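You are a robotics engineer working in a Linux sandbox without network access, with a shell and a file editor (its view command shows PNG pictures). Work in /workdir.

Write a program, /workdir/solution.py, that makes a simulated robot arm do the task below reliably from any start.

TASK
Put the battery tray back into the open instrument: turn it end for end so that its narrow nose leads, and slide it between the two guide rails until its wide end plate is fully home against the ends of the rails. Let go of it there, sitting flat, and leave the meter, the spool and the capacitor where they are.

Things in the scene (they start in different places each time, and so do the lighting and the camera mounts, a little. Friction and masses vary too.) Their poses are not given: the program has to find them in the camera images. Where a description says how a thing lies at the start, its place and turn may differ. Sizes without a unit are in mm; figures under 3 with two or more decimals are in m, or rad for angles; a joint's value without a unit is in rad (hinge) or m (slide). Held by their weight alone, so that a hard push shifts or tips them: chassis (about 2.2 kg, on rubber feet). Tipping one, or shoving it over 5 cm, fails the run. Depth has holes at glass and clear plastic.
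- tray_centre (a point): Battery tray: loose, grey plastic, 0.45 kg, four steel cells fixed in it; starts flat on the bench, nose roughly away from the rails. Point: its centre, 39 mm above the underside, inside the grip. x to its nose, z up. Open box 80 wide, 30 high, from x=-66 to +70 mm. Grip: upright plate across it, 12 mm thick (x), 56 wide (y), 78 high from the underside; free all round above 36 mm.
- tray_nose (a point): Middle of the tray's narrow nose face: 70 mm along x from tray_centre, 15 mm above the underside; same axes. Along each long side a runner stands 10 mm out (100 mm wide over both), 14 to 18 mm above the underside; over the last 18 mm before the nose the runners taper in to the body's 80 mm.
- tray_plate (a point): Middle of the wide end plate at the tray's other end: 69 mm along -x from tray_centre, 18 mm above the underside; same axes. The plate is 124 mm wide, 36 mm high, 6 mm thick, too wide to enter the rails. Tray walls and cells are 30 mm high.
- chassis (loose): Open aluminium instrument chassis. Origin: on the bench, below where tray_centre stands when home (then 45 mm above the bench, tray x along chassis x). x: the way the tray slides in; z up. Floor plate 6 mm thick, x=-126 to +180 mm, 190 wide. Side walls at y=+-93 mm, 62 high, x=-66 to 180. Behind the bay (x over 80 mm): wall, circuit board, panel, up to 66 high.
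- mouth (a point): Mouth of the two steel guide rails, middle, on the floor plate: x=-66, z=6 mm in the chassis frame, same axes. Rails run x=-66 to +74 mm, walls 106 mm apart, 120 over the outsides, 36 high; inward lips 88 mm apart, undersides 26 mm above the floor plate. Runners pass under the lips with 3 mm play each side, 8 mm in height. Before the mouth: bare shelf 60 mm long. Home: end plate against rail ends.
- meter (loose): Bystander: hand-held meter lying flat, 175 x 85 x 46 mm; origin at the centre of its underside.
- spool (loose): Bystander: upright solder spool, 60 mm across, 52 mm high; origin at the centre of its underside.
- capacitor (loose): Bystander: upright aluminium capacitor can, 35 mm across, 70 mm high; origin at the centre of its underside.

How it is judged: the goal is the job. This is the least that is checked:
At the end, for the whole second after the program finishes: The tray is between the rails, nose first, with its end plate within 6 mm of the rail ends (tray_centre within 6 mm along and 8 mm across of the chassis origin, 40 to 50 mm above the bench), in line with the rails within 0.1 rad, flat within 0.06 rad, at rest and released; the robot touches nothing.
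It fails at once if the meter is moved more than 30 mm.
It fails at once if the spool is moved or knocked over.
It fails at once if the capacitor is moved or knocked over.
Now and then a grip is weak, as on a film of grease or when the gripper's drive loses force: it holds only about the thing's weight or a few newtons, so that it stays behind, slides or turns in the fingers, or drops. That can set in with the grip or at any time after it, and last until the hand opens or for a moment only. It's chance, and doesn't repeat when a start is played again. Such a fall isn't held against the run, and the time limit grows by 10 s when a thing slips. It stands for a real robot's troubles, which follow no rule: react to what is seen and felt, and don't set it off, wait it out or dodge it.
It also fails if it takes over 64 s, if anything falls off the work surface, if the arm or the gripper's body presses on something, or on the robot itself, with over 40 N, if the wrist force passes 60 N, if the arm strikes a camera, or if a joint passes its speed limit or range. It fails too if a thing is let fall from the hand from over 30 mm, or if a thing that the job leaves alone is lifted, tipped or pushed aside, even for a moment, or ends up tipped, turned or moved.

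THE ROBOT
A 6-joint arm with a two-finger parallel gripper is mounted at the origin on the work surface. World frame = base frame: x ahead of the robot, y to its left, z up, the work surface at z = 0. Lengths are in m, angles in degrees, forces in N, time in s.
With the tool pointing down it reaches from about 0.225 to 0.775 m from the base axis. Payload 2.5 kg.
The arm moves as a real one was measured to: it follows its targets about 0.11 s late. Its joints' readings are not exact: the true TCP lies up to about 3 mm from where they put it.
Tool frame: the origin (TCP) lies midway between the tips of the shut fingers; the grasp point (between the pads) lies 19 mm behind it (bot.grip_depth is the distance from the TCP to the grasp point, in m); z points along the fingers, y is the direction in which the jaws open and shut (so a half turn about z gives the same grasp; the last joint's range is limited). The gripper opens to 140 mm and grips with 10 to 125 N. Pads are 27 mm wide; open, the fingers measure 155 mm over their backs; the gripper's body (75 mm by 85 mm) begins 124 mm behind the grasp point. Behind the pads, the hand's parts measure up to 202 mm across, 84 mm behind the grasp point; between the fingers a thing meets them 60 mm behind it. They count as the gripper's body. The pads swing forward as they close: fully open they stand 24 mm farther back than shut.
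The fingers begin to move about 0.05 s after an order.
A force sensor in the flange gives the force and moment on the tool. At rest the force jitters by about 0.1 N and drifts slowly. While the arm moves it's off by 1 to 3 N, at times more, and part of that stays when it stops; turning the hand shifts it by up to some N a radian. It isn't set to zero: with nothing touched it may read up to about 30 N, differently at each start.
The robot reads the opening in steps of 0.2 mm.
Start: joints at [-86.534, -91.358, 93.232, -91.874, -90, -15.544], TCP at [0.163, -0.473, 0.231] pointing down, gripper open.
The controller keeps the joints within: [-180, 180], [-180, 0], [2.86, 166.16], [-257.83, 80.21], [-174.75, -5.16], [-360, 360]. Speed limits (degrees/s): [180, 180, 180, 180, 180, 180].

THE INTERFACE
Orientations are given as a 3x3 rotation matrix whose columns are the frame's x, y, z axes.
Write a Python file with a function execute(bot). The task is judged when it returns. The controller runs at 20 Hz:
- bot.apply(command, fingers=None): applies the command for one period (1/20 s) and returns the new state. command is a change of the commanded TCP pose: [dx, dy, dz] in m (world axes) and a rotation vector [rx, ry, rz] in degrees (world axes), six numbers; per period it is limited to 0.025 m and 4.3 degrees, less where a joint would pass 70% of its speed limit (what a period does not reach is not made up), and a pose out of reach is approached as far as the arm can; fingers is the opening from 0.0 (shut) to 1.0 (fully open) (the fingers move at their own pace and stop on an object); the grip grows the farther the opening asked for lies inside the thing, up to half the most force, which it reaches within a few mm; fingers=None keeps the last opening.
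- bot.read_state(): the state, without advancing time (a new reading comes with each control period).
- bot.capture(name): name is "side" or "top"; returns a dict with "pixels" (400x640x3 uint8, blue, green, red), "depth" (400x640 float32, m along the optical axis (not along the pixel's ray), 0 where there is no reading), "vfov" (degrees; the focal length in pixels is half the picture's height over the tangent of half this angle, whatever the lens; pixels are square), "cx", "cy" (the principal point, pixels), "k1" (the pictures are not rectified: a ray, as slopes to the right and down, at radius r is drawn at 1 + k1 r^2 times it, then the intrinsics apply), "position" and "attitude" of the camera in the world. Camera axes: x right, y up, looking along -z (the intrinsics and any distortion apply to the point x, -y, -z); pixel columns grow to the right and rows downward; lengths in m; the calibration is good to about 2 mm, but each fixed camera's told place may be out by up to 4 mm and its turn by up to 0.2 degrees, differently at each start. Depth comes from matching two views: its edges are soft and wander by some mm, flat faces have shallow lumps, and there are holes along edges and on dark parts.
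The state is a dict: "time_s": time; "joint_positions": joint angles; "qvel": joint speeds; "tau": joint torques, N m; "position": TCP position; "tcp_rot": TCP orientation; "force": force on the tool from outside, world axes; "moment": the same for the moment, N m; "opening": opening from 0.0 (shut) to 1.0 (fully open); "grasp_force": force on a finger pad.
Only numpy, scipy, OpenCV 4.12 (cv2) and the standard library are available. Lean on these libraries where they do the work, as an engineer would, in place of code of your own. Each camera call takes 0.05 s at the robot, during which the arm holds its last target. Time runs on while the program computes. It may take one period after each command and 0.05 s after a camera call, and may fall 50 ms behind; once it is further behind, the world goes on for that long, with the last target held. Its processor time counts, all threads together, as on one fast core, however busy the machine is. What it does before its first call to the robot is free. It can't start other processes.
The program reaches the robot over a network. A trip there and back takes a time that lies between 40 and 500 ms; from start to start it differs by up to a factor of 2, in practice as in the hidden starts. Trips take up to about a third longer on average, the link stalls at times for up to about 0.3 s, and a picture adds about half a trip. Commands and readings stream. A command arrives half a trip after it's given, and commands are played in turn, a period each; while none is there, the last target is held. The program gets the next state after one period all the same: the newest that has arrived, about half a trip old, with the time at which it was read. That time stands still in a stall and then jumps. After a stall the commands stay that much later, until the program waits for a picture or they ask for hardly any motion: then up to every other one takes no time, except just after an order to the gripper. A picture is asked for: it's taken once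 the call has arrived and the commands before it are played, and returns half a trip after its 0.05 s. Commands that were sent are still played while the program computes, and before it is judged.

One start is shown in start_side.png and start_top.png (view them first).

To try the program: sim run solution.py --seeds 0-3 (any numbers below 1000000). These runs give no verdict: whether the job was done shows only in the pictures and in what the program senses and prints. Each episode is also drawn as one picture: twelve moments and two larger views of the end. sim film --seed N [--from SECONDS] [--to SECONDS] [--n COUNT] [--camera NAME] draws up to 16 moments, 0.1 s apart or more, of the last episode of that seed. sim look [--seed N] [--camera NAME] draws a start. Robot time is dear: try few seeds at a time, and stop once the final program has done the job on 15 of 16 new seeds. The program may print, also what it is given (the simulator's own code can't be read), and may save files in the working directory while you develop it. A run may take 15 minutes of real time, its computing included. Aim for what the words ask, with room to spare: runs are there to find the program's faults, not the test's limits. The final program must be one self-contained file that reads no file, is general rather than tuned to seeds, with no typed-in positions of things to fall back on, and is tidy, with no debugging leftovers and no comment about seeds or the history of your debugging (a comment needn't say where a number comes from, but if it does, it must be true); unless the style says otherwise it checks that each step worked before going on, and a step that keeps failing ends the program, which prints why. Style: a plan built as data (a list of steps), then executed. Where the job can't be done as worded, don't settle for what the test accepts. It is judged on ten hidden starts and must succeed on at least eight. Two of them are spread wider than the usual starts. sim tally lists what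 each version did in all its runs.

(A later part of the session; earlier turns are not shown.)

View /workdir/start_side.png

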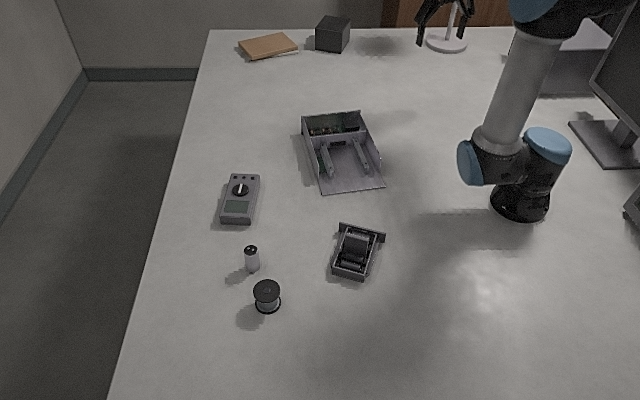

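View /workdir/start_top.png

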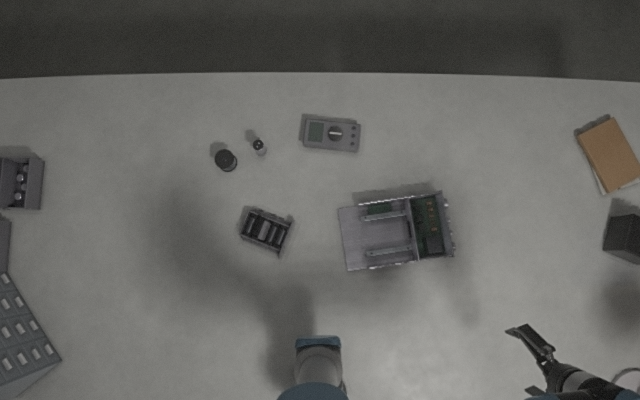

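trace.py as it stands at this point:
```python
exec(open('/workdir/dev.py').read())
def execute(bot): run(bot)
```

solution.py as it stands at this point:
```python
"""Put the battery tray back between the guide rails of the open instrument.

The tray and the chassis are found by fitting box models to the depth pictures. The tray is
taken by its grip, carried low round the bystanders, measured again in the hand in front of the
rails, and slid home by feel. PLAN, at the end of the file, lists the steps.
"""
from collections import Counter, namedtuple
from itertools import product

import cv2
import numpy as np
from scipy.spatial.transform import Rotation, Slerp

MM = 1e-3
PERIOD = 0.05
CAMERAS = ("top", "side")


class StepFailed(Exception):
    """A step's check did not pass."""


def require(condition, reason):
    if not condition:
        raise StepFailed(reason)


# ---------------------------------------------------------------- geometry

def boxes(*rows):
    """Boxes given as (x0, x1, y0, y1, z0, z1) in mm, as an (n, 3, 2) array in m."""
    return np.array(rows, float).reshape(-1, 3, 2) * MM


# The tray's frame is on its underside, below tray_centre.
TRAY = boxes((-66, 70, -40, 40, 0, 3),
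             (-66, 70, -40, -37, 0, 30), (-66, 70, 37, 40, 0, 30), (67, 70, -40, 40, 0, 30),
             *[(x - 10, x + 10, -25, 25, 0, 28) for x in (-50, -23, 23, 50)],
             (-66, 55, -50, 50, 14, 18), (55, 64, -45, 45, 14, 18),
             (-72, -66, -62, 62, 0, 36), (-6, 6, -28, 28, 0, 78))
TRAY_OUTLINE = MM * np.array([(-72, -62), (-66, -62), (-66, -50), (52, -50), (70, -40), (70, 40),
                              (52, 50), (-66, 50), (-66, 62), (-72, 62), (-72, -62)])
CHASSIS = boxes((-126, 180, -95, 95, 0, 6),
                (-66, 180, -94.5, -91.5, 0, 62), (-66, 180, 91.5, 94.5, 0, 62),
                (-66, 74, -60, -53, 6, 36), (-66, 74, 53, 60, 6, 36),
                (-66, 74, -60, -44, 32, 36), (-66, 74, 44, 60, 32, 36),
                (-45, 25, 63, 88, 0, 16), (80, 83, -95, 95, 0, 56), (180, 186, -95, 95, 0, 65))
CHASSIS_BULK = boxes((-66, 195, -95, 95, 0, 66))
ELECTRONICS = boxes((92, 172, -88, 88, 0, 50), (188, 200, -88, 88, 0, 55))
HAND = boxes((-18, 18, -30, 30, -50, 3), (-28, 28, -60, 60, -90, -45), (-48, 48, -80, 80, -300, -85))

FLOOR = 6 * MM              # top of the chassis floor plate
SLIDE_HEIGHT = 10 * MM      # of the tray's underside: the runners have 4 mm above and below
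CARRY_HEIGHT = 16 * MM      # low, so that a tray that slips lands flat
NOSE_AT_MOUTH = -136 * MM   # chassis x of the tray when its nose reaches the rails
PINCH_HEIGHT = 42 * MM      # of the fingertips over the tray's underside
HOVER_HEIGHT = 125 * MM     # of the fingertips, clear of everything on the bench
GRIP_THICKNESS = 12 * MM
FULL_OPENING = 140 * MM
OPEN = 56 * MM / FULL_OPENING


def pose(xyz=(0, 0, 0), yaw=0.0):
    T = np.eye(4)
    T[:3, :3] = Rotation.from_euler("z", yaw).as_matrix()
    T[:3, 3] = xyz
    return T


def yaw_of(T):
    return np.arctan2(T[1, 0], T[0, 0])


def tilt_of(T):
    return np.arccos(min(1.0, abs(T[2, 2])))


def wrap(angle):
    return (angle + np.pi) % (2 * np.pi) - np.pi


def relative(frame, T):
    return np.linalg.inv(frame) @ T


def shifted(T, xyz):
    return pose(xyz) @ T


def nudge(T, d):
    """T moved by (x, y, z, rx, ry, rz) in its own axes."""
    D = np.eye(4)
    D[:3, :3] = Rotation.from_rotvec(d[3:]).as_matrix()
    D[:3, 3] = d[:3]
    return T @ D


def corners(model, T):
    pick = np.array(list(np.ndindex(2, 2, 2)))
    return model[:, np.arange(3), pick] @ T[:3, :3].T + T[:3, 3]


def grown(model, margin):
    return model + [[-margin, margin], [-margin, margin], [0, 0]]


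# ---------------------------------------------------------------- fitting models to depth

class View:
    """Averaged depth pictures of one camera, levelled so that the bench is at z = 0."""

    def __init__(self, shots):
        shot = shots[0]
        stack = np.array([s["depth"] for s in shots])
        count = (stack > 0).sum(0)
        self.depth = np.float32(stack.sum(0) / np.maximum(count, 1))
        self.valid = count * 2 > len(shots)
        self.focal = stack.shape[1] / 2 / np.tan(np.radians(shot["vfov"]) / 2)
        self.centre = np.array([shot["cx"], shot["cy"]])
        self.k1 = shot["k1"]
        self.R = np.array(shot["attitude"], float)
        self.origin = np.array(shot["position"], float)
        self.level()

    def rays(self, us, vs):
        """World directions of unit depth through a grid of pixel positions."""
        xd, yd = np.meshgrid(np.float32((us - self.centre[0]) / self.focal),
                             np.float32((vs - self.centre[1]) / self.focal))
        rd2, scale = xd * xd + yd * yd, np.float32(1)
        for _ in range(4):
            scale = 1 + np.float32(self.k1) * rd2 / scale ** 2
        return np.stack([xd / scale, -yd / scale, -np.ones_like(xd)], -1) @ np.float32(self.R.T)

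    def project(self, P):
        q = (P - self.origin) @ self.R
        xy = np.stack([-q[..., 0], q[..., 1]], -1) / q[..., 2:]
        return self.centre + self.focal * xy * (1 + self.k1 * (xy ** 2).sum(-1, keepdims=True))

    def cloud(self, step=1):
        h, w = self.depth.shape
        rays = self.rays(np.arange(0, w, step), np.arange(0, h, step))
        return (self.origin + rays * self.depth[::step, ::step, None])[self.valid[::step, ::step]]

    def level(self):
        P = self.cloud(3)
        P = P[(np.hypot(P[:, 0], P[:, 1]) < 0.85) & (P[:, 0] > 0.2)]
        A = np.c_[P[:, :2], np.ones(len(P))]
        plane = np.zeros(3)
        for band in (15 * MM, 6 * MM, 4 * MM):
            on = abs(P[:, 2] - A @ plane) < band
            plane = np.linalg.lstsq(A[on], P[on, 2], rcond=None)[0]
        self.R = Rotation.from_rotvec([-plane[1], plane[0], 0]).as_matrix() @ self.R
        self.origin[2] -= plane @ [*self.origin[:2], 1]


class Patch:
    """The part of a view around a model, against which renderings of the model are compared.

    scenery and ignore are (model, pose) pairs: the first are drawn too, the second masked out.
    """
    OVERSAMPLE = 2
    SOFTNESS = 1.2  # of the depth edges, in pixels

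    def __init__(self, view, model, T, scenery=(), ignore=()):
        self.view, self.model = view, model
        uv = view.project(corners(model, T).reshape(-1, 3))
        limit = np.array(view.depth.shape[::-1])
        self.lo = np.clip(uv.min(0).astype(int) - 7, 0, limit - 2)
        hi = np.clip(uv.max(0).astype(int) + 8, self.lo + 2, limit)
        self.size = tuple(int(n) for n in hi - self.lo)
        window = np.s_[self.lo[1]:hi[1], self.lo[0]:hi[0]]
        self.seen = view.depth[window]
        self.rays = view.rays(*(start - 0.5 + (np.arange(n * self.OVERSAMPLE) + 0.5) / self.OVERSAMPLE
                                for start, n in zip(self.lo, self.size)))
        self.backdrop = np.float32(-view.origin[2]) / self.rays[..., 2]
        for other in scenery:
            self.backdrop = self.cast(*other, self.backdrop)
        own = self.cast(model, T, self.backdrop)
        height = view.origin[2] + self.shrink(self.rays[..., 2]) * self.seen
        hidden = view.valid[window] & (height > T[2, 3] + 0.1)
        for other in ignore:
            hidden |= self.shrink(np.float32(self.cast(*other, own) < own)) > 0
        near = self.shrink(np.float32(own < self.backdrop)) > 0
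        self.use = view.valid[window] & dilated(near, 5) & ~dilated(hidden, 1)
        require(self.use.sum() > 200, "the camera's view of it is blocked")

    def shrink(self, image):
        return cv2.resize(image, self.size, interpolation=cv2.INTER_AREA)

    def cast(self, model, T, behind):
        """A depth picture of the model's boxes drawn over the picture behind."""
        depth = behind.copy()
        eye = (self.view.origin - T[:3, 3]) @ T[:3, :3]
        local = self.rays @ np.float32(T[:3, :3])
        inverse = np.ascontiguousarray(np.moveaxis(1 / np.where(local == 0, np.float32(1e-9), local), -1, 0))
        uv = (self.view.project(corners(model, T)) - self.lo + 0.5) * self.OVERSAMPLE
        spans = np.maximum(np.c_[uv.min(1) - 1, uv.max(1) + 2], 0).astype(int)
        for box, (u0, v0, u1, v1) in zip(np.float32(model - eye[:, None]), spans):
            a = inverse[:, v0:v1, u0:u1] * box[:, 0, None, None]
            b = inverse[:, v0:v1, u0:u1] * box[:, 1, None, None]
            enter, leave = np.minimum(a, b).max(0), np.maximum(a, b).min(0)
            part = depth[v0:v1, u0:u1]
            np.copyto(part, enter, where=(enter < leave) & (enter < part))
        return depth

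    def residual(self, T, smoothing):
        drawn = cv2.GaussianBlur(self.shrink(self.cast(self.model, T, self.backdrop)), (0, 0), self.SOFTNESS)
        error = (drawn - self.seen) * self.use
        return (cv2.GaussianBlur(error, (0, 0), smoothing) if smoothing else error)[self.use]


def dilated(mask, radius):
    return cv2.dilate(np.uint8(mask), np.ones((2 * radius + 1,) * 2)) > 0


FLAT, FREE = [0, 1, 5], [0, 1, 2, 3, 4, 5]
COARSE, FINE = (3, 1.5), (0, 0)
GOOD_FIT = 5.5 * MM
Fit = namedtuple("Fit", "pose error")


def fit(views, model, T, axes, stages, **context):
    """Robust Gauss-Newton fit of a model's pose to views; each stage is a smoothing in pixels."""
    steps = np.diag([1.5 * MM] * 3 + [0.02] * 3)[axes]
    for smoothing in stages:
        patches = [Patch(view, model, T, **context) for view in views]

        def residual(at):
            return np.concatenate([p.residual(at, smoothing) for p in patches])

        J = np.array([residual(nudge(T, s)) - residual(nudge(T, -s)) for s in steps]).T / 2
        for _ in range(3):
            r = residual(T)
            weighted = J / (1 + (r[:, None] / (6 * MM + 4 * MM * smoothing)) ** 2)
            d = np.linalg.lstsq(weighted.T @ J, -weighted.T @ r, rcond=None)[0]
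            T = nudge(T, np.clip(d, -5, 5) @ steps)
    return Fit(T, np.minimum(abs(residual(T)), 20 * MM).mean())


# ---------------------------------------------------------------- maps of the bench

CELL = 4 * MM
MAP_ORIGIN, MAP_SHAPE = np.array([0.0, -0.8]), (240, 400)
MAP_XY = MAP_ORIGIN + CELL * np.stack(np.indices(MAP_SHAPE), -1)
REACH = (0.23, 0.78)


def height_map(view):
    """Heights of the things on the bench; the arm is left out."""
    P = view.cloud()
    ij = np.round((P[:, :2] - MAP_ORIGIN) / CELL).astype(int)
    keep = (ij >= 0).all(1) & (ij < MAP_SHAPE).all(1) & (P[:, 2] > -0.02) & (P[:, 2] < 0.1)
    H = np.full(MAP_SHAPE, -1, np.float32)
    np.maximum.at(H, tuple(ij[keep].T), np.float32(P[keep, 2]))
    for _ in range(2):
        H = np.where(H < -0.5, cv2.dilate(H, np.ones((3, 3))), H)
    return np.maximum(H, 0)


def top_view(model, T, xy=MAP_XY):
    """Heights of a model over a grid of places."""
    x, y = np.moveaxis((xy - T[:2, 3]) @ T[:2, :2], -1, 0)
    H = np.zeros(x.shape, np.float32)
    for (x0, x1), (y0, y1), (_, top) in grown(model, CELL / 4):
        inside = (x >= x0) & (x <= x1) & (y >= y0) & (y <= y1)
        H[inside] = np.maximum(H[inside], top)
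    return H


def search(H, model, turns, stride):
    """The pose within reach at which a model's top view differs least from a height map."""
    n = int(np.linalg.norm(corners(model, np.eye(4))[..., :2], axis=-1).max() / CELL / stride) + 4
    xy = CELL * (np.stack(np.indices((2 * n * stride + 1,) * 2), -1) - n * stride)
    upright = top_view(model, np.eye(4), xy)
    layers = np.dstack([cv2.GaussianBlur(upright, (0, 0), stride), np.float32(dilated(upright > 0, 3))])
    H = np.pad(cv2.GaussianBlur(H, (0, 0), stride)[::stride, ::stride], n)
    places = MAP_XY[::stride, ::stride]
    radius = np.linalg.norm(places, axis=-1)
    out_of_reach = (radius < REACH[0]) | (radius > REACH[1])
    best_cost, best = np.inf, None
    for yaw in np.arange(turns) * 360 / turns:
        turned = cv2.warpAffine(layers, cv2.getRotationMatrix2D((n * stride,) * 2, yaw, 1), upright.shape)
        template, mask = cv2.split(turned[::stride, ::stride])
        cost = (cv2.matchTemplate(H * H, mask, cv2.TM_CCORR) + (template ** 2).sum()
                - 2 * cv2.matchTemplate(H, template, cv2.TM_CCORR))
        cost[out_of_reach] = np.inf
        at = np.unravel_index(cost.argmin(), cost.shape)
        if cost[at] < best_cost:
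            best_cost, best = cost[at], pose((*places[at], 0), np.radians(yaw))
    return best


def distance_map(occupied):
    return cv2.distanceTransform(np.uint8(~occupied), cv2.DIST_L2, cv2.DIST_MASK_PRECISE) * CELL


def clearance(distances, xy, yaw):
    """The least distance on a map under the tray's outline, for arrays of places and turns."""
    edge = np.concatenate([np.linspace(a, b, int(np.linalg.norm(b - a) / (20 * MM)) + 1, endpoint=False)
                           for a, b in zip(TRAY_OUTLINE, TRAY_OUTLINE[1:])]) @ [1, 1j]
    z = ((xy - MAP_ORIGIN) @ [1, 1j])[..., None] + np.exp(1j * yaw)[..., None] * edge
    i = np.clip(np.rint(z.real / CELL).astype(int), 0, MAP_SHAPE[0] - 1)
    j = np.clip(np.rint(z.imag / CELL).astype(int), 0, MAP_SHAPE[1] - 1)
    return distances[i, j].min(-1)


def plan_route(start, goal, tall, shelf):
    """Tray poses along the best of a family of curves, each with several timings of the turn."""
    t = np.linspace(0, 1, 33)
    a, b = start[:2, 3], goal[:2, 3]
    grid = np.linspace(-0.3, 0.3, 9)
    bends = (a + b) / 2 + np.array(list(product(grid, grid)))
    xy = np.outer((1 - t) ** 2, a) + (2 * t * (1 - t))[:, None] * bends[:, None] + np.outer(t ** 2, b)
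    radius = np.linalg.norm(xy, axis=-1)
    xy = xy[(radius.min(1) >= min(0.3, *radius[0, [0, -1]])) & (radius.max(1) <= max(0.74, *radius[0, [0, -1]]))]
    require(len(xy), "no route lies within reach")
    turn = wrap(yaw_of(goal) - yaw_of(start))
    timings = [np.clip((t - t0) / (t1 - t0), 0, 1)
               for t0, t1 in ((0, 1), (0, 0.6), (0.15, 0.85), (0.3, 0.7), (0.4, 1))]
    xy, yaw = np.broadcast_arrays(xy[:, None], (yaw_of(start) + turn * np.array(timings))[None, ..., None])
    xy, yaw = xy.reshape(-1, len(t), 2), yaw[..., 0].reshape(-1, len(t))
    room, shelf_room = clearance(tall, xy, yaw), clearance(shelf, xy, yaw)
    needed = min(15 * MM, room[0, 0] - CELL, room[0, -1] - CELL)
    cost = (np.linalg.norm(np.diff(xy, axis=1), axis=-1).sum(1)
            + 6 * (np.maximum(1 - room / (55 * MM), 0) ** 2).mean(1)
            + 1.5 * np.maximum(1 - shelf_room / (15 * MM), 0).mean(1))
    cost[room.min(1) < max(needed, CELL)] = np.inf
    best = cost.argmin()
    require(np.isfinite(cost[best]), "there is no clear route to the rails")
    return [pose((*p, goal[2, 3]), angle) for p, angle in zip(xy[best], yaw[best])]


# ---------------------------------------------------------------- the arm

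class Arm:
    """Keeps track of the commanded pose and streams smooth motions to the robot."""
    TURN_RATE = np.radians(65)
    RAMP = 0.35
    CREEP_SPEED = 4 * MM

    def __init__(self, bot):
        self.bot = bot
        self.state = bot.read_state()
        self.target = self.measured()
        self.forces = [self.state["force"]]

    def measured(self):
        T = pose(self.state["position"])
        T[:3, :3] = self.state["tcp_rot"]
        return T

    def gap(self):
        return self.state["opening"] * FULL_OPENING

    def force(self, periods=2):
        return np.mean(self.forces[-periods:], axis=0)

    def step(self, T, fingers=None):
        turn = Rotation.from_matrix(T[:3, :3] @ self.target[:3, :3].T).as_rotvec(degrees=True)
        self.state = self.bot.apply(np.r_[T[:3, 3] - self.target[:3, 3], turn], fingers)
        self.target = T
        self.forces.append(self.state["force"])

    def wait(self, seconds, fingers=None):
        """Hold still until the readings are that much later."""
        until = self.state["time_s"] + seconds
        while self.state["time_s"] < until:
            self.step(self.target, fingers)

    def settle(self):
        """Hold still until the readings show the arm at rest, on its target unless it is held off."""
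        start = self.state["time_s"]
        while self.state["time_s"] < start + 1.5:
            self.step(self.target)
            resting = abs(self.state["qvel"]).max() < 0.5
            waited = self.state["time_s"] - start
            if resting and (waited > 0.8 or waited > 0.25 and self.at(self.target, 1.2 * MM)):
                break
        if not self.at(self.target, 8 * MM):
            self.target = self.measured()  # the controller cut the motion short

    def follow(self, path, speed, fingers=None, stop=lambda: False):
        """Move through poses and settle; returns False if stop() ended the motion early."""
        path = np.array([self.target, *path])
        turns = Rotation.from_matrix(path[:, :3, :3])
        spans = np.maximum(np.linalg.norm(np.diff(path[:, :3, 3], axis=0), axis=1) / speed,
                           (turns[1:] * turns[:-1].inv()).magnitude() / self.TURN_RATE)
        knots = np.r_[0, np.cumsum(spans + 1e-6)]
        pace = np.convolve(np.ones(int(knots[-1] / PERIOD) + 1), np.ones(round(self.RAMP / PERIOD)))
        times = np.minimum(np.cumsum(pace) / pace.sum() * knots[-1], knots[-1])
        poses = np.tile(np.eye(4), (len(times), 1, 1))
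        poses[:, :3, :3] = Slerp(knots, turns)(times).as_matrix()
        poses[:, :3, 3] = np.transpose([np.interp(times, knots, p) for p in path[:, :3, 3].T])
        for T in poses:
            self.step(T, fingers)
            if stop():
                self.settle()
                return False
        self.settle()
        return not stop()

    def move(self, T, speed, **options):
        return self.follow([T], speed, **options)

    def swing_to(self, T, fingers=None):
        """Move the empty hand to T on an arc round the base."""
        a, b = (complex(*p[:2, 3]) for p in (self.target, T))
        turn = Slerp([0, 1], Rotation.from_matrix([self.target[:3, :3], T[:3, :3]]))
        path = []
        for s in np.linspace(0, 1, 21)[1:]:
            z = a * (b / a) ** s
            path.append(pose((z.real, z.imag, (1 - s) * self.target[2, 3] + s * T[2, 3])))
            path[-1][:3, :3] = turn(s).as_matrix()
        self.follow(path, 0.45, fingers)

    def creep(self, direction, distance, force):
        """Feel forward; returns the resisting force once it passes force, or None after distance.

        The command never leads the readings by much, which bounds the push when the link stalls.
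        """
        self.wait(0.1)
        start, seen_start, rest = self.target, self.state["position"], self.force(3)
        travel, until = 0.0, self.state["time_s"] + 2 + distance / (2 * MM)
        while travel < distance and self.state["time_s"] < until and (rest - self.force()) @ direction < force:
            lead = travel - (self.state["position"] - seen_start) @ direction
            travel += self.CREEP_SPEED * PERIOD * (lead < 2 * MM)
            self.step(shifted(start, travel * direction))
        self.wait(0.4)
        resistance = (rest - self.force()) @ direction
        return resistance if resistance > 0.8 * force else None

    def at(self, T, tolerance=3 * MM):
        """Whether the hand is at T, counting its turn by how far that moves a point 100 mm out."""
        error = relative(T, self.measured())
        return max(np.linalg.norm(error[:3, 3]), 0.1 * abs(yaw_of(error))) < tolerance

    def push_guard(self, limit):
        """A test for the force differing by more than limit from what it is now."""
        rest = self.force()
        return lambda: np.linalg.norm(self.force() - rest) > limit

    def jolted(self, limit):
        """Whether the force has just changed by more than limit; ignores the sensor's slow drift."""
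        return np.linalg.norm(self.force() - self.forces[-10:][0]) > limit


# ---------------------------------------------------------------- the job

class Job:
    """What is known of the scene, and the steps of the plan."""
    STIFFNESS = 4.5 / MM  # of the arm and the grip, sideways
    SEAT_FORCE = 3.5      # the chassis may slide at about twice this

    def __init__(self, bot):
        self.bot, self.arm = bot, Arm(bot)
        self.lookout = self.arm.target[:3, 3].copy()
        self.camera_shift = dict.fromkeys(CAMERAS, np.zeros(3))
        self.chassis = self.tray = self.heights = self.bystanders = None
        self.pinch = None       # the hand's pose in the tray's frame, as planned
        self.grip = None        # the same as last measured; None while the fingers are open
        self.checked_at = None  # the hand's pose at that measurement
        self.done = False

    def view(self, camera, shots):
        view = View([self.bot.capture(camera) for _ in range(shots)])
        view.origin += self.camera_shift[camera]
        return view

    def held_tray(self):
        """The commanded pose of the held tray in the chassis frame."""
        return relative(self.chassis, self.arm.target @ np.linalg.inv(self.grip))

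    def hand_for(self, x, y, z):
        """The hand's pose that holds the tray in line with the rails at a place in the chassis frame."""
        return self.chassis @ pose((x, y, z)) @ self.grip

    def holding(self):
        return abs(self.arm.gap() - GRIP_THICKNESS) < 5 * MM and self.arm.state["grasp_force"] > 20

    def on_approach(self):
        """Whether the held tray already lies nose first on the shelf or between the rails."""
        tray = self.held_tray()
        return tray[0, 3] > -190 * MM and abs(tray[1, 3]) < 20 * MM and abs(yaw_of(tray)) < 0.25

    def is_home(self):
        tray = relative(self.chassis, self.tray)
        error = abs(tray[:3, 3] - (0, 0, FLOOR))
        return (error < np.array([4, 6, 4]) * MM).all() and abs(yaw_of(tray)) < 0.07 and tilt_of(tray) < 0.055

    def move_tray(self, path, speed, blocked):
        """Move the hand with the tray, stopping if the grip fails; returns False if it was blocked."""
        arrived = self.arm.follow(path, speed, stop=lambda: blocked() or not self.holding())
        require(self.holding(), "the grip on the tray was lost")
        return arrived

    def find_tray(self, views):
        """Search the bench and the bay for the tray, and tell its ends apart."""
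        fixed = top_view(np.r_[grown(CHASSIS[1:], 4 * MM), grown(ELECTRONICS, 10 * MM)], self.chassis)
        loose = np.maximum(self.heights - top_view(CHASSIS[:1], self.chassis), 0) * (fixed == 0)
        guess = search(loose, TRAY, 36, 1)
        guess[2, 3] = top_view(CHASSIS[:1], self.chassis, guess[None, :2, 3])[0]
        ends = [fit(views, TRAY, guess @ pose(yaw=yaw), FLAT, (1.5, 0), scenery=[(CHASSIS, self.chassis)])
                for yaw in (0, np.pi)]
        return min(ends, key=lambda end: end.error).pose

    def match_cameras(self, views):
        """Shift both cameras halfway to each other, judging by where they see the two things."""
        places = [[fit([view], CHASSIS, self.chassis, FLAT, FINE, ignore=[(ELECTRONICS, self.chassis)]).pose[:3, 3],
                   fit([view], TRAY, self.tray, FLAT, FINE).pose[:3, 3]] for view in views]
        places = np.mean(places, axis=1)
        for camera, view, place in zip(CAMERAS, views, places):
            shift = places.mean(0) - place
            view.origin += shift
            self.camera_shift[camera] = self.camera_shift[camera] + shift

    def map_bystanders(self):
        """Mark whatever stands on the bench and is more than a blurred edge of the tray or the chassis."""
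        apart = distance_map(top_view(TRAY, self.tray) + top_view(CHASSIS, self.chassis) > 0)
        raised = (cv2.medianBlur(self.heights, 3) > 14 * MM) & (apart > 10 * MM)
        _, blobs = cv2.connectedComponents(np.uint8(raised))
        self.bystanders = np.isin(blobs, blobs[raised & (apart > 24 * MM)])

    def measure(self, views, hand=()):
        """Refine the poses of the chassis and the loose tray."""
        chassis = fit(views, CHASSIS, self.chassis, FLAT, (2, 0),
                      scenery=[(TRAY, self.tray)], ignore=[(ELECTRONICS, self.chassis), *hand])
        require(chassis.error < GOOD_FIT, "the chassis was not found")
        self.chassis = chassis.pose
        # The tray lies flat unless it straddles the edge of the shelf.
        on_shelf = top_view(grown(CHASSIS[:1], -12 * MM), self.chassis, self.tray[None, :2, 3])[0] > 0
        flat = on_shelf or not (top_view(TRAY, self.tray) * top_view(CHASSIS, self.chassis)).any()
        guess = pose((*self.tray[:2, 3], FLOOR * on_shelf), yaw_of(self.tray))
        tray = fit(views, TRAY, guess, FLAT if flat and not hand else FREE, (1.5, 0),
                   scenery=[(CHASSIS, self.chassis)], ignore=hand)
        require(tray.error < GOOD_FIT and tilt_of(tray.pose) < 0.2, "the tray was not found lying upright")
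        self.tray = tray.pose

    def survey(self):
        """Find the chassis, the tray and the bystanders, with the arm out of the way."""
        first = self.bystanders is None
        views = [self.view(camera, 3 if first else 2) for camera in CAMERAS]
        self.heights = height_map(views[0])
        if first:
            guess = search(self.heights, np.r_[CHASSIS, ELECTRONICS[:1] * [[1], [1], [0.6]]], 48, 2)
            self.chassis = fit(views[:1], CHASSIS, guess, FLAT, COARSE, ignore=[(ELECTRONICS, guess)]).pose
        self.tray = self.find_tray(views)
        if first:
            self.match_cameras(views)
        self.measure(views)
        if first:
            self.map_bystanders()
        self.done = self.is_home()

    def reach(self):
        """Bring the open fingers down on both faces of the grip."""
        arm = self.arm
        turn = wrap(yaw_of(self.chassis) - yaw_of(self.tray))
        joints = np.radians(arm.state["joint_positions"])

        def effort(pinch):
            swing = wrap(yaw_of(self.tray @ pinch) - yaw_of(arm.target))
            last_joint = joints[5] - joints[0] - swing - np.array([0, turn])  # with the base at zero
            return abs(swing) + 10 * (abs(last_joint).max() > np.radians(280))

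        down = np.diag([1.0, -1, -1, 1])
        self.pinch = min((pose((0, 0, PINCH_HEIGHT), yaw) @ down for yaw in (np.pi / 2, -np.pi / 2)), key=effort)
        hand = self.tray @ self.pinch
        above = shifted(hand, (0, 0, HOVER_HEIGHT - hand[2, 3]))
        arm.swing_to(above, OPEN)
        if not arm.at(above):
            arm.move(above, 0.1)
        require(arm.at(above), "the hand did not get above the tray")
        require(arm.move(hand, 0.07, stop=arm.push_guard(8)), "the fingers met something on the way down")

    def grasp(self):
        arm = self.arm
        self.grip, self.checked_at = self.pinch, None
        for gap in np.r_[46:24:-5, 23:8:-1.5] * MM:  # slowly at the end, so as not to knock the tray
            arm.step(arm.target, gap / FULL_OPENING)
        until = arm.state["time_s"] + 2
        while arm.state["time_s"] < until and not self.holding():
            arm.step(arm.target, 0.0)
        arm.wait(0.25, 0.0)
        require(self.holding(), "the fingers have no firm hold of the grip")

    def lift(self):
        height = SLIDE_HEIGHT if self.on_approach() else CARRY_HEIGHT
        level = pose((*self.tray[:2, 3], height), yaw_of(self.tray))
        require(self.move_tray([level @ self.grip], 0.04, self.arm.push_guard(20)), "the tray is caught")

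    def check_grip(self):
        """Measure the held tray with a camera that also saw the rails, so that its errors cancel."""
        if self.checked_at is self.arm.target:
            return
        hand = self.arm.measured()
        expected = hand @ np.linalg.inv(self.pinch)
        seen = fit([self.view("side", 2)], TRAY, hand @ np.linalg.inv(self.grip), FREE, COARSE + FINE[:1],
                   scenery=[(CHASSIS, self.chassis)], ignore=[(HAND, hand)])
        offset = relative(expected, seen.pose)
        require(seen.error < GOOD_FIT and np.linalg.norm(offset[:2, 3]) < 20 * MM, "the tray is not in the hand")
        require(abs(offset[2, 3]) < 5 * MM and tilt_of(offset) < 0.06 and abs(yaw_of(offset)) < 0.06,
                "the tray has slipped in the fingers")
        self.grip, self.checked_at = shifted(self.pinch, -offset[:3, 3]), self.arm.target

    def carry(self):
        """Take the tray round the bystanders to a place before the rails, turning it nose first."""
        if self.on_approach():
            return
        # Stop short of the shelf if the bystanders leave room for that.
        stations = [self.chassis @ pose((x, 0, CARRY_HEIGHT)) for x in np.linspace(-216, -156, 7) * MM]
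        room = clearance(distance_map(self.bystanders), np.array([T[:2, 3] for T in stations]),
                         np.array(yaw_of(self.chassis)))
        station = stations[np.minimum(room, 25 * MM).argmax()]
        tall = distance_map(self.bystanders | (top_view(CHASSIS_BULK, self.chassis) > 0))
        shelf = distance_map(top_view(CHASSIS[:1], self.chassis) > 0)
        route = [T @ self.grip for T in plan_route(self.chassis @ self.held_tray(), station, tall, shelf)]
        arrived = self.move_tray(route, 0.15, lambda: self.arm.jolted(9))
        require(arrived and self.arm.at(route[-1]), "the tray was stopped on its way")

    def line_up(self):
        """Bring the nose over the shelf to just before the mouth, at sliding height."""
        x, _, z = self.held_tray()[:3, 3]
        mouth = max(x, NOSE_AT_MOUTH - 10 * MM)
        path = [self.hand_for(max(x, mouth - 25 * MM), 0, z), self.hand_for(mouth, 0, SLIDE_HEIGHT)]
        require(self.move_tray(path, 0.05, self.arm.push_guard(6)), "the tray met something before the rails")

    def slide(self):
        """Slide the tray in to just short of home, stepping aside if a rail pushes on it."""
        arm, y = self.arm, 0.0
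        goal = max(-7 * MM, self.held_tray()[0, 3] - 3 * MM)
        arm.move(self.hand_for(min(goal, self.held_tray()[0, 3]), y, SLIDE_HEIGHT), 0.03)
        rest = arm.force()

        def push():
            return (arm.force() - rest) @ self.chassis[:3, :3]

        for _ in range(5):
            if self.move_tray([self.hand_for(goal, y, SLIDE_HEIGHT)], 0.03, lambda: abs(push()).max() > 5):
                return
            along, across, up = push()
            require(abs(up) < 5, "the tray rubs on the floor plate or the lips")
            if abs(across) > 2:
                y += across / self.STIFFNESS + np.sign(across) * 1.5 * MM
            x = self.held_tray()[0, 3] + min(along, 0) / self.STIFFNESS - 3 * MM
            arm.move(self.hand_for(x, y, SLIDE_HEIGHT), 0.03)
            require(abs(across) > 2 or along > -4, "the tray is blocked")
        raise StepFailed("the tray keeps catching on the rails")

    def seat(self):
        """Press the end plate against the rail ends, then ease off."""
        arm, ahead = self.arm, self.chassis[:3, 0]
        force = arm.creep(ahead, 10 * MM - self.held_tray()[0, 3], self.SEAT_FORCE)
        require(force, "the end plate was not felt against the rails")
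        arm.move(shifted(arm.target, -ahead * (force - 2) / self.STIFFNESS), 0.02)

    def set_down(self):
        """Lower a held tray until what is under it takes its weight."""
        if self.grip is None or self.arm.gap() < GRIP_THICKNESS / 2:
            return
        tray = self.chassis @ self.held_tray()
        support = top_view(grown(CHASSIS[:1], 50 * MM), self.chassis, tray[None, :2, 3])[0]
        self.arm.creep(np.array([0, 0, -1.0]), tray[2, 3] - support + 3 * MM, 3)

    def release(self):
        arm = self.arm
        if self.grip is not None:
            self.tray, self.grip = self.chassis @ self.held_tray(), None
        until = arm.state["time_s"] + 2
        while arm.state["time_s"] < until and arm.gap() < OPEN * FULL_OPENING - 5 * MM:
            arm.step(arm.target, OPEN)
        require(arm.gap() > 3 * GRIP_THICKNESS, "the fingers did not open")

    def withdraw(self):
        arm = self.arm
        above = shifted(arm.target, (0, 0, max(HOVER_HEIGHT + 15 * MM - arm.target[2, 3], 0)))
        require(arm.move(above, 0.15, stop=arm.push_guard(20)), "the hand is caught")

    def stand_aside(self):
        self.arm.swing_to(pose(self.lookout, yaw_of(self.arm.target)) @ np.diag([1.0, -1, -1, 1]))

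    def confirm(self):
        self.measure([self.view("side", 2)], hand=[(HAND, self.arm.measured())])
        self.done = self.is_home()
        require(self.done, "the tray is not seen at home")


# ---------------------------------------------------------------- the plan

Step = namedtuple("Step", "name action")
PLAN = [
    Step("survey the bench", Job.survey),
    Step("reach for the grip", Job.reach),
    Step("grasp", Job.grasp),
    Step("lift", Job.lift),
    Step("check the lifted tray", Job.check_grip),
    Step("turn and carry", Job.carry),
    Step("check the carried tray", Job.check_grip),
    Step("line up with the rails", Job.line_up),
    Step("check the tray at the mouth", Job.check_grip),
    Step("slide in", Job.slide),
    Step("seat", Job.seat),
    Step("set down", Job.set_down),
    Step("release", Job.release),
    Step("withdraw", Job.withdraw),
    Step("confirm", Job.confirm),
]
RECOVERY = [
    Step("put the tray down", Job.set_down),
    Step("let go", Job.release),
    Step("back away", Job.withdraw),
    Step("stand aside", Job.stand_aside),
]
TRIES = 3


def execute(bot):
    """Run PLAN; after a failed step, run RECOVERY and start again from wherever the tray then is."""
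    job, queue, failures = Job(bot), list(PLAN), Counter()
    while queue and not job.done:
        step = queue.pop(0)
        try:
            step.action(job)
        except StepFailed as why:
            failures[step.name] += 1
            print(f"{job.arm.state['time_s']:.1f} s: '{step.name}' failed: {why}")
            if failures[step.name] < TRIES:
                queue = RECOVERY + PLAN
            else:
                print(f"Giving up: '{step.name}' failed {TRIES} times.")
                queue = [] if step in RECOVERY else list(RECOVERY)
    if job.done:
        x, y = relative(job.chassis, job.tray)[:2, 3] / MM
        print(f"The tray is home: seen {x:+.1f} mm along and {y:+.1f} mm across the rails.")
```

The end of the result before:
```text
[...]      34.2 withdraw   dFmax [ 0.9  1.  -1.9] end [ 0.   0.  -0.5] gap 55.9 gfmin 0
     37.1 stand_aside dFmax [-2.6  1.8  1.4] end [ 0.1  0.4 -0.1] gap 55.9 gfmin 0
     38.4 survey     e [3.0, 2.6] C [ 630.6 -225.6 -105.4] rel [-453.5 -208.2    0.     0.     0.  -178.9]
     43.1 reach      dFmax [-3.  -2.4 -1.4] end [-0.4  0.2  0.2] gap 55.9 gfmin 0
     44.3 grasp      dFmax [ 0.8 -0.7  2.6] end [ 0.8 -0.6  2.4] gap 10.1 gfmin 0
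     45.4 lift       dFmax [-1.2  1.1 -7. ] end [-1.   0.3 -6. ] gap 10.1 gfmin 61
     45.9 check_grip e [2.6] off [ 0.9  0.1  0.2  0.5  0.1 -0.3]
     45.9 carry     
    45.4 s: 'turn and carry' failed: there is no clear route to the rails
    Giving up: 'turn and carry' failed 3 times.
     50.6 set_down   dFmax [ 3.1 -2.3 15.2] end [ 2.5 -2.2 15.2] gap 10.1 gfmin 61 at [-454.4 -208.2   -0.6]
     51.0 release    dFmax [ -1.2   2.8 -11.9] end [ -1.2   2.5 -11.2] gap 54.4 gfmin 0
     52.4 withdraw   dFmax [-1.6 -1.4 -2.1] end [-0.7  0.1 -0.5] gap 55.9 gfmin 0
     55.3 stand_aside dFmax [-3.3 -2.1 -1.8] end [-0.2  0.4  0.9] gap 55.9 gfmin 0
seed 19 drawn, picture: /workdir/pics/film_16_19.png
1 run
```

```bash
cd /workdir; cat > t4.py <<'E'
exec(open('/workdir/dev.py').read())
import glob,sys
class Fake:
    def __init__(s,fn): s.log,s.caps=pickle.load(open(fn,'rb'));s.i={'top':0,'side':0}
    def read_state(s): return s.log[0][3]
    def capture(s,n):
        c=[c for t,m,c in s.caps[:6] if m==n];s.i[n]+=1;return c[(s.i[n]-1)%len(c)]
if __name__=='__main__':
    j=Job(Fake(sorted(glob.glob('data/run_*.pkl'))[-1]));j.survey()
    xs=np.linspace(-216,-136,9)
    print(clearance(distance_map(j.bystanders),np.array([(j.chassis@pose((x*MM,0,0)))[:2,3] for x in xs]),np.array(yaw_of(j.chassis)))*1e3)
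    im=cv2.applyColorMap(np.uint8(j.heights/.1*255),cv2.COLORMAP_TURBO);im[j.bystanders]=im[j.bystanders]//2+127
    k=5;im=cv2.resize(im,None,fx=k,fy=k,interpolation=cv2.INTER_NEAREST)
    for T in (j.tray,j.chassis@pose((-.156,0,0)),j.chassis):
        p=((TRAY_OUTLINE@T[:2,:2].T+T[:2,3]-MAP_ORIGIN)/CELL+.5)*k
        cv2.polylines(im,[np.int32(p[:,::-1])],True,(0,0,255))
    cv2.imwrite('pics/m.png',im[300:1150,450:1500][::-1,::-1])
E
python3 t4.py
```

View /workdir/pics/m.png

```text
[0. 0. 0. 0. 0. 0. 0. 0. 4.]
```

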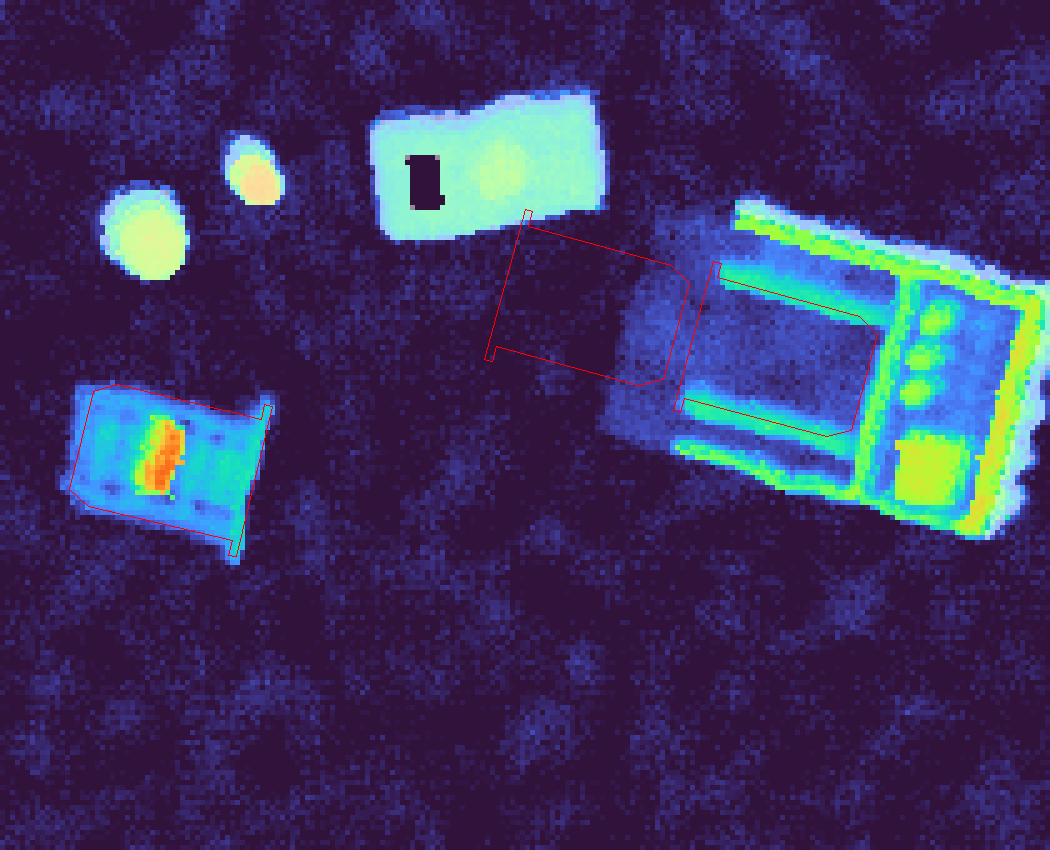

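```bash
cd /workdir; cat > t5.py <<'E'
import numpy as np
def dense(P): return np.concatenate([np.linspace(a,b,600) for a,b in zip(P,P[1:])])
body=dense(np.array([(-66,-40),(70,-40),(70,40),(-66,40.)]));run=dense(np.array([(-66,-50),(52,-50),(70,-40),(70,40),(52,50),(-66,50.)]))
def rng(x,th):
    c,s=np.cos(th),np.sin(th);lo,hi=-1e3,1e3
    for P,w in((body,44),(run,53)):
        X=x+P[:,0]*c-P[:,1]*s;Y=P[:,0]*s+P[:,1]*c;m=X>-66-3
        if m.any(): lo=max(lo,-w-Y[m].min());hi=min(hi,w-Y[m].max())
    return lo,hi
for x in range(-150,-20,5):
    for t in np.arange(15,-.1,-.1):
        lo,hi=rng(x,np.radians(t))
        if hi-lo>=4: print(x,round(t,1),round((lo+hi)/2,1),round((hi-lo)/2,1),'tail',round((lo+hi)/2-72*np.sin(np.radians(t)),1));break
T=np.array([(-220,-37.7,14),(-135,-16.5,14),(-125,-11.5,10.3),(-115,-7.7,7.2),(-100,-4.3,4.3),(-75,-1.8,2.1),(-40,0,0)])
for s in(1,.5):
  print([round(float(min(y-lo,hi-y)),1) for x in range(-150,-20,4) for y,t in[(s*np.interp(x,T[:,0],T[:,1]),s*np.interp(x,T[:,0],T[:,2]))] for lo,hi in[rng(x,np.radians(t))]])
E
python3 t5.py
```

```text
-150 15.0 0.0 1000.0 tail -18.6
-145 15.0 17.1 40.2 tail -1.5
-140 15.0 8.5 30.1 tail -10.2
-135 15.0 -0.2 20.1 tail -18.8
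-130 15.0 -8.1 9.5 tail -26.8
-125 12.5 -12.2 2.0 tail -27.8
-120 8.9 -8.4 2.0 tail -19.5
-115 7.1 -6.3 2.0 tail -15.2
-110 5.9 -5.0 2.0 tail -12.4
-105 5.0 -4.0 2.0 tail -10.2
-100 4.3 -3.2 2.0 tail -8.6
-95 3.9 -2.7 2.0 tail -7.6
-90 3.5 -2.2 2.0 tail -6.6
-85 3.1 -1.8 2.0 tail -5.7
-80 2.8 -1.5 2.0 tail -5.0
-75 2.4 -1.2 2.0 tail -4.2
-70 2.2 -1.0 2.0 tail -3.7
-65 2.0 -0.8 2.0 tail -3.3
-60 1.8 -0.7 2.0 tail -2.9
-55 1.7 -0.5 2.0 tail -2.7
-50 1.6 -0.4 2.0 tail -2.5
-45 1.5 -0.4 2.0 tail -2.2
-40 1.4 -0.3 2.0 tail -2.0
-35 1.3 -0.2 2.0 tail -1.8
-30 1.2 -0.1 2.0 tail -1.6
-25 1.1 -0.1 2.1 tail -1.5
[979.8, 2.8, 2.8, 2.7, 2.6, 1.0, 0.9, 0.7, 0.7, 0.7, 0.6, 0.7, 0.8, 0.9, 0.8, 0.9, 0.9, 1.1, 1.2, 1.4, 1.5, 1.6, 1.7, 1.9, 2.1, 2.3, 2.5, 2.8, 3.0, 3.0, 3.0, 3.0, 3.0]
[989.9, 990.4, 3.5, 3.6, 3.5, 3.3, 2.5, 2.0, 1.9, 1.9, 1.9, 1.9, 1.9, 2.0, 1.9, 2.0, 2.0, 2.0, 2.1, 2.2, 2.2, 2.3, 2.4, 2.4, 2.5, 2.6, 2.8, 2.9, 3.0, 3.0, 3.0, 3.0, 3.0]
```

```bash
cd /workdir; python3 - <<'E'
s=open('solution.py').read()
def rep(a,b):
    global s
    assert s.count(a)==1,a
    s=s.replace(a,b)
def between(a,b,new):
    global s
    i=s.index(a);k=s.index(b,i);s=s[:i]+new+s[k:]
rep("import numpy as np\n","import numpy as np\nfrom scipy.ndimage import map_coordinates\n")
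rep("CARRY_HEIGHT = 16 * MM ","CARRY_HEIGHT = 12 * MM ")
rep("OPEN = 56 * MM / FULL_OPENING\n","""OPEN = 56 * MM / FULL_OPENING
# The most slanted way in that leaves about 2 mm to either rail: x (mm), y (mm), turn (degrees).
SLANTED_ENTRY = np.array([(-220, -31.9, 12), (-125, -11.7, 12), (-120, -8.2, 8.7), (-112, -5.4, 6.2),
                          (-100, -3.1, 4.2), (-80, -1.4, 2.6), (-40, 0, 0)]) * (MM, MM, np.pi / 180)
""")
rep('''def corners(model, T):''','''def entry(x, slant, z=SLIDE_HEIGHT):
    """The tray's pose in the chassis frame at x on its way in; slant is 0 for straight, up to +-1."""
    y, yaw = (slant * np.interp(x, SLANTED_ENTRY[:, 0], column) for column in SLANTED_ENTRY.T[1:])
    return pose((x, y, z), yaw)


def corners(model, T):''')
rep('''    def cloud(self, step=1):
        h, w = self.depth.shape
        rays = self.rays(np.arange(0, w, step), np.arange(0, h, step))
        return (self.origin + rays * self.depth[::step, ::step, None])[self.valid[::step, ::step]]
''','''    def cloud(self, step=1):
        """The world points of the valid pixels."""
        h, w = self.depth.shape
        rays = self.rays(np.arange(0, w, step), np.arange(0, h, step))
        return (self.origin + rays * self.depth[::step, ::step, None])[self.valid[::step, ::step]]
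''')
between('def distance_map','def plan_route','''def distance_map(occupied):
    """Distance to the edge of the occupied cells, negative inside them."""
    outside, inside = (np.minimum(cv2.distanceTransform(np.uint8(m), cv2.DIST_L2, cv2.DIST_MASK_PRECISE), 1000)
                       for m in (~occupied, occupied))
    return CELL * np.where(occupied, 0.5 - inside, outside - 0.5)


def look_up(grid, x, y, order=1):
    return map_coordinates(grid, [(x - MAP_ORIGIN[0]) / CELL, (y - MAP_ORIGIN[1]) / CELL], order=order, mode="nearest")


def clearance(distances, xy, yaw, order=1):
    """The least distance on a map under the tray's outline, for arrays of places and turns."""
    edge = np.concatenate([np.linspace(a, b, int(np.linalg.norm(b - a) / (20 * MM)) + 1, endpoint=False)
                           for a, b in zip(TRAY_OUTLINE, TRAY_OUTLINE[1:])]) @ [1, 1j]
    z = (xy @ [1, 1j])[..., None] + np.exp(1j * yaw)[..., None] * edge
    return look_up(distances, z.real, z.imag, order).min(-1)


def plan_entry(chassis, bystanders):
    """The slant of the way in, and the x at which the carry joins it.

    Straight, and joining short of the shelf, unless a bystander stands too near for that.
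    """
    xs, slants = np.arange(-216, -20, 4) * MM, np.linspace(-1, 1, 9)
    poses = chassis @ np.array([[entry(x, slant) for x in xs] for slant in slants])
    room = clearance(distance_map(bystanders), poses[..., :2, 3], np.arctan2(poses[..., 1, 0], poses[..., 0, 0]))
    onward = np.minimum.accumulate(room[:, ::-1], axis=1)[:, ::-1]
    score = np.minimum(np.minimum(onward, room - 8 * MM), 12 * MM) - 2 * MM * abs(slants)[:, None] - 0.01 * xs
    i, k = np.unravel_index(np.where(xs < -155 * MM, score, -np.inf).argmax(), score.shape)
    # The map draws things some 4 mm fatter than they are, which is the least margin accepted.
    require(onward[i, k] > 0, "a bystander blocks the way into the rails")
    return slants[i], xs[k]


''')
rep('''    room, shelf_room = clearance(tall, xy, yaw), clearance(shelf, xy, yaw)
    needed = min(15 * MM, room[0, 0] - CELL, room[0, -1] - CELL)
''','''    room, shelf_room = clearance(tall, xy, yaw), clearance(shelf, xy, yaw, order=0)
    needed = np.minimum(15 * MM, np.minimum(room[0, 0] + 40 * MM * t, room[0, -1] + 40 * MM * (1 - t)) - 3 * MM)
''')
rep("cost[room.min(1) < max(needed, CELL)] = np.inf","cost[(room < needed).any(1)] = np.inf")
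# arm
rep('''        self.forces = [self.state["force"]]
''','''        self.forces = [self.state["force"]]
        self.before_stop = self.target
''')
rep('''        for T in poses:
            self.step(T, fingers)
            if stop():
                self.settle()
                return False
        self.settle()
        return not stop()
''','''        for i, T in enumerate(poses):
            self.step(T, fingers)
            self.before_stop = poses[max(i - 12, 0)]
            if stop():
                self.settle()
                return False
        self.settle()
        return not stop()

    def back_off(self):
        """Undo the end of the last motion, which ran on while the readings were on their way."""
        self.move(self.before_stop, 0.08)
''')
# job
rep('''        self.pinch = None  ''','''        self.slant = self.station = None  # of the way in, see plan_entry
        self.pinch = None  ''')
rep('''        view.origin += self.camera_shift[camera]
        return view
''','''        view.origin += self.camera_shift[camera]
        if self.bystanders is not None:
            x, y, z = view.cloud().T
            view.valid[view.valid.copy()] = ~look_up(self.bystanders, x, y, order=0) | (z < 8 * MM) | (z > 0.1)
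        return view
''')
between('    def hand_for(','    def holding','''    def hand_for(self, x, z=SLIDE_HEIGHT, aside=0.0):
        """The hand's pose that holds the tray at x on its way in."""
        return self.chassis @ shifted(entry(x, self.slant, z), (0, aside, 0)) @ self.grip

''')
rep('''        return tray[0, 3] > -190 * MM and abs(tray[1, 3]) < 20 * MM and abs(yaw_of(tray)) < 0.25
''','''        x = tray[0, 3]
        error = relative(entry(x, self.slant), tray)
        return x > max(-190 * MM, self.station - 5 * MM) and abs(error[1, 3]) < 20 * MM and abs(yaw_of(error)) < 0.25
''')
between('    def move_tray(','    def find_tray','''    def move_tray(self, path, speed, blocked):
        """Move the hand with the tray; stops if the grip fails, and backs off if the way is blocked."""
        arrived = self.arm.follow(path, speed, stop=lambda: blocked() or not self.holding())
        require(self.holding(), "the grip on the tray was lost")
        if not arrived:
            self.arm.back_off()
        require(arrived and self.arm.at(path[-1]), "the tray met something")

''')
rep('''    def reach(self):''','''    def choose_entry(self):
        self.slant, self.station = plan_entry(self.chassis, self.bystanders)

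    def reach(self):''')
rep('''        require(arm.move(hand, 0.07, stop=arm.push_guard(8)), "the fingers met something on the way down")
''','''        if not arm.move(hand, 0.07, stop=arm.push_guard(8)):
            arm.back_off()
            raise StepFailed("the fingers met something on the way down")
''')
rep('''require(self.move_tray([level @ self.grip], 0.04, self.arm.push_guard(20)), "the tray is caught")''','''self.move_tray([level @ self.grip], 0.04, self.arm.push_guard(20))''')
between('        # Stop short of the shelf if','    def seat(self)','''        tall = distance_map(self.bystanders | (top_view(CHASSIS_BULK, self.chassis) > 0))
        shelf = distance_map(top_view(CHASSIS[:1], self.chassis) > 0)
        station = self.chassis @ entry(self.station, self.slant, CARRY_HEIGHT)
        route = plan_route(self.chassis @ self.held_tray(), station, tall, shelf)
        self.move_tray([T @ self.grip for T in route], 0.15, lambda: self.arm.jolted(9))

    def line_up(self):
        """Bring the nose over the shelf to just before the mouth, at sliding height."""
        x = self.held_tray()[0, 3]
        mouth = max(x, NOSE_AT_MOUTH - 10 * MM)
        self.move_tray([self.hand_for(min(x + 5 * MM, mouth)), self.hand_for(mouth)], 0.045, self.arm.push_guard(6))

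    def slide(self):
        """Slide the tray in to just short of home, stepping aside if a rail pushes on it."""
        arm, aside = self.arm, 0.0
        x, goal = self.held_tray()[0, 3], -7 * MM
        arm.move(self.hand_for(min(x, goal)), 0.03)
        rest = arm.force()

        def push():
            return (arm.force() - rest) @ self.chassis[:3, :3]

        for _ in range(5):
            path = [self.hand_for(at, aside=aside) for at in np.linspace(min(x, goal), goal, 50)]
            arrived = arm.follow(path, 0.02 if self.slant else 0.03,
                                 stop=lambda: abs(push()).max() > 5 or not self.holding())
            require(self.holding(), "the grip on the tray was lost")
            if arrived:
                return
            along, across, up = push()
            if abs(across) > 2:
                aside += across / self.STIFFNESS + np.sign(across) * 1.5 * MM
            x = self.held_tray()[0, 3] + min(along, 0) / self.STIFFNESS - 3 * MM
            arm.move(self.hand_for(x, aside=aside), 0.03)
            require(abs(up) < 5, "the tray rubs on the floor plate or the lips")
            require(abs(across) > 2 or along > -4, "the tray is blocked")
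        raise StepFailed("the tray keeps catching on the rails")

''')
rep('''    Step("reach for the grip"''','''    Step("choose the way in", Job.choose_entry),
    Step("reach for the grip"''')
open('solution.py','w').write(s)
E
cat > t6.py <<'E'
from t4 import *
import time
cv2.setNumThreads(1)
for fn in sorted(glob.glob('data/run_*.pkl')):
    j=Job(Fake(fn));j.survey();t0=time.process_time();j.choose_entry()
    D=distance_map(j.bystanders)
    P=[j.chassis@entry(x,j.slant) for x in np.arange(j.station,0,.004)]
    cl=lambda D,r:clearance(D,np.array([T[:2,3] for T in r]),np.array([yaw_of(T) for T in r]))*1e3
    tall = distance_map(j.bystanders | (top_view(CHASSIS_BULK, j.chassis) > 0));shelf = distance_map(top_view(CHASSIS[:1], j.chassis) > 0)
    r=plan_route(j.tray,P[0],tall,shelf)
    print(j.slant,j.station,'entry',cl(D,P)[[0]],cl(D,P).min().round(1),'route',cl(tall,r)[::3].round(),round(time.process_time()-t0,2))
E
OMP_NUM_THREADS=1 python3 t6.py
```

```text
0.0 -0.216 entry [80.97] 74.2 route [162. 161. 156. 153. 134. 118. 105.  95.  88.  83.  79.] 0.08
0.0 -0.17200000000000001 entry [23.28] 23.3 route [143. 177. 188. 185. 181. 177. 175. 164. 134.  93.  38.] 0.08
0.0 -0.20400000000000001 entry [20.72] 20.7 route [39. 55. 71. 72. 72. 83. 78. 75. 64. 61. 52.] 0.08
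0.0 -0.216 entry [187.85] 128.4 route [ 53.  64.  69.  79.  91. 105. 121. 138. 140. 115.  92.] 0.08
0.0 -0.216 entry [92.6] 91.0 route [123. 116. 111. 106. 101.  97.  93.  89.  86.  82.  79.] 0.09
0.0 -0.216 entry [25.97] 26.0 route [143. 139. 133. 120. 104.  90.  77.  63.  57.  60.  44.] 0.08
0.0 -0.216 entry [210.95] 128.0 route [124. 133. 144. 157. 165. 167. 149. 129. 111.  95.  84.] 0.18
0.0 -0.216 entry [150.36] 127.8 route [ 98. 107. 113. 124. 132. 134. 135. 121. 106.  94.  84.] 0.1
0.0 -0.216 entry [74.98] 75.0 route [154. 140. 129. 121. 117. 118. 121. 102.  88.  79.  75.] 0.09
1.0 -0.156 entry [14.64] 14.6 route [ 86. 106. 118. 123. 120.  99.  88.  86.  89.  52.  53.] 0.1
```

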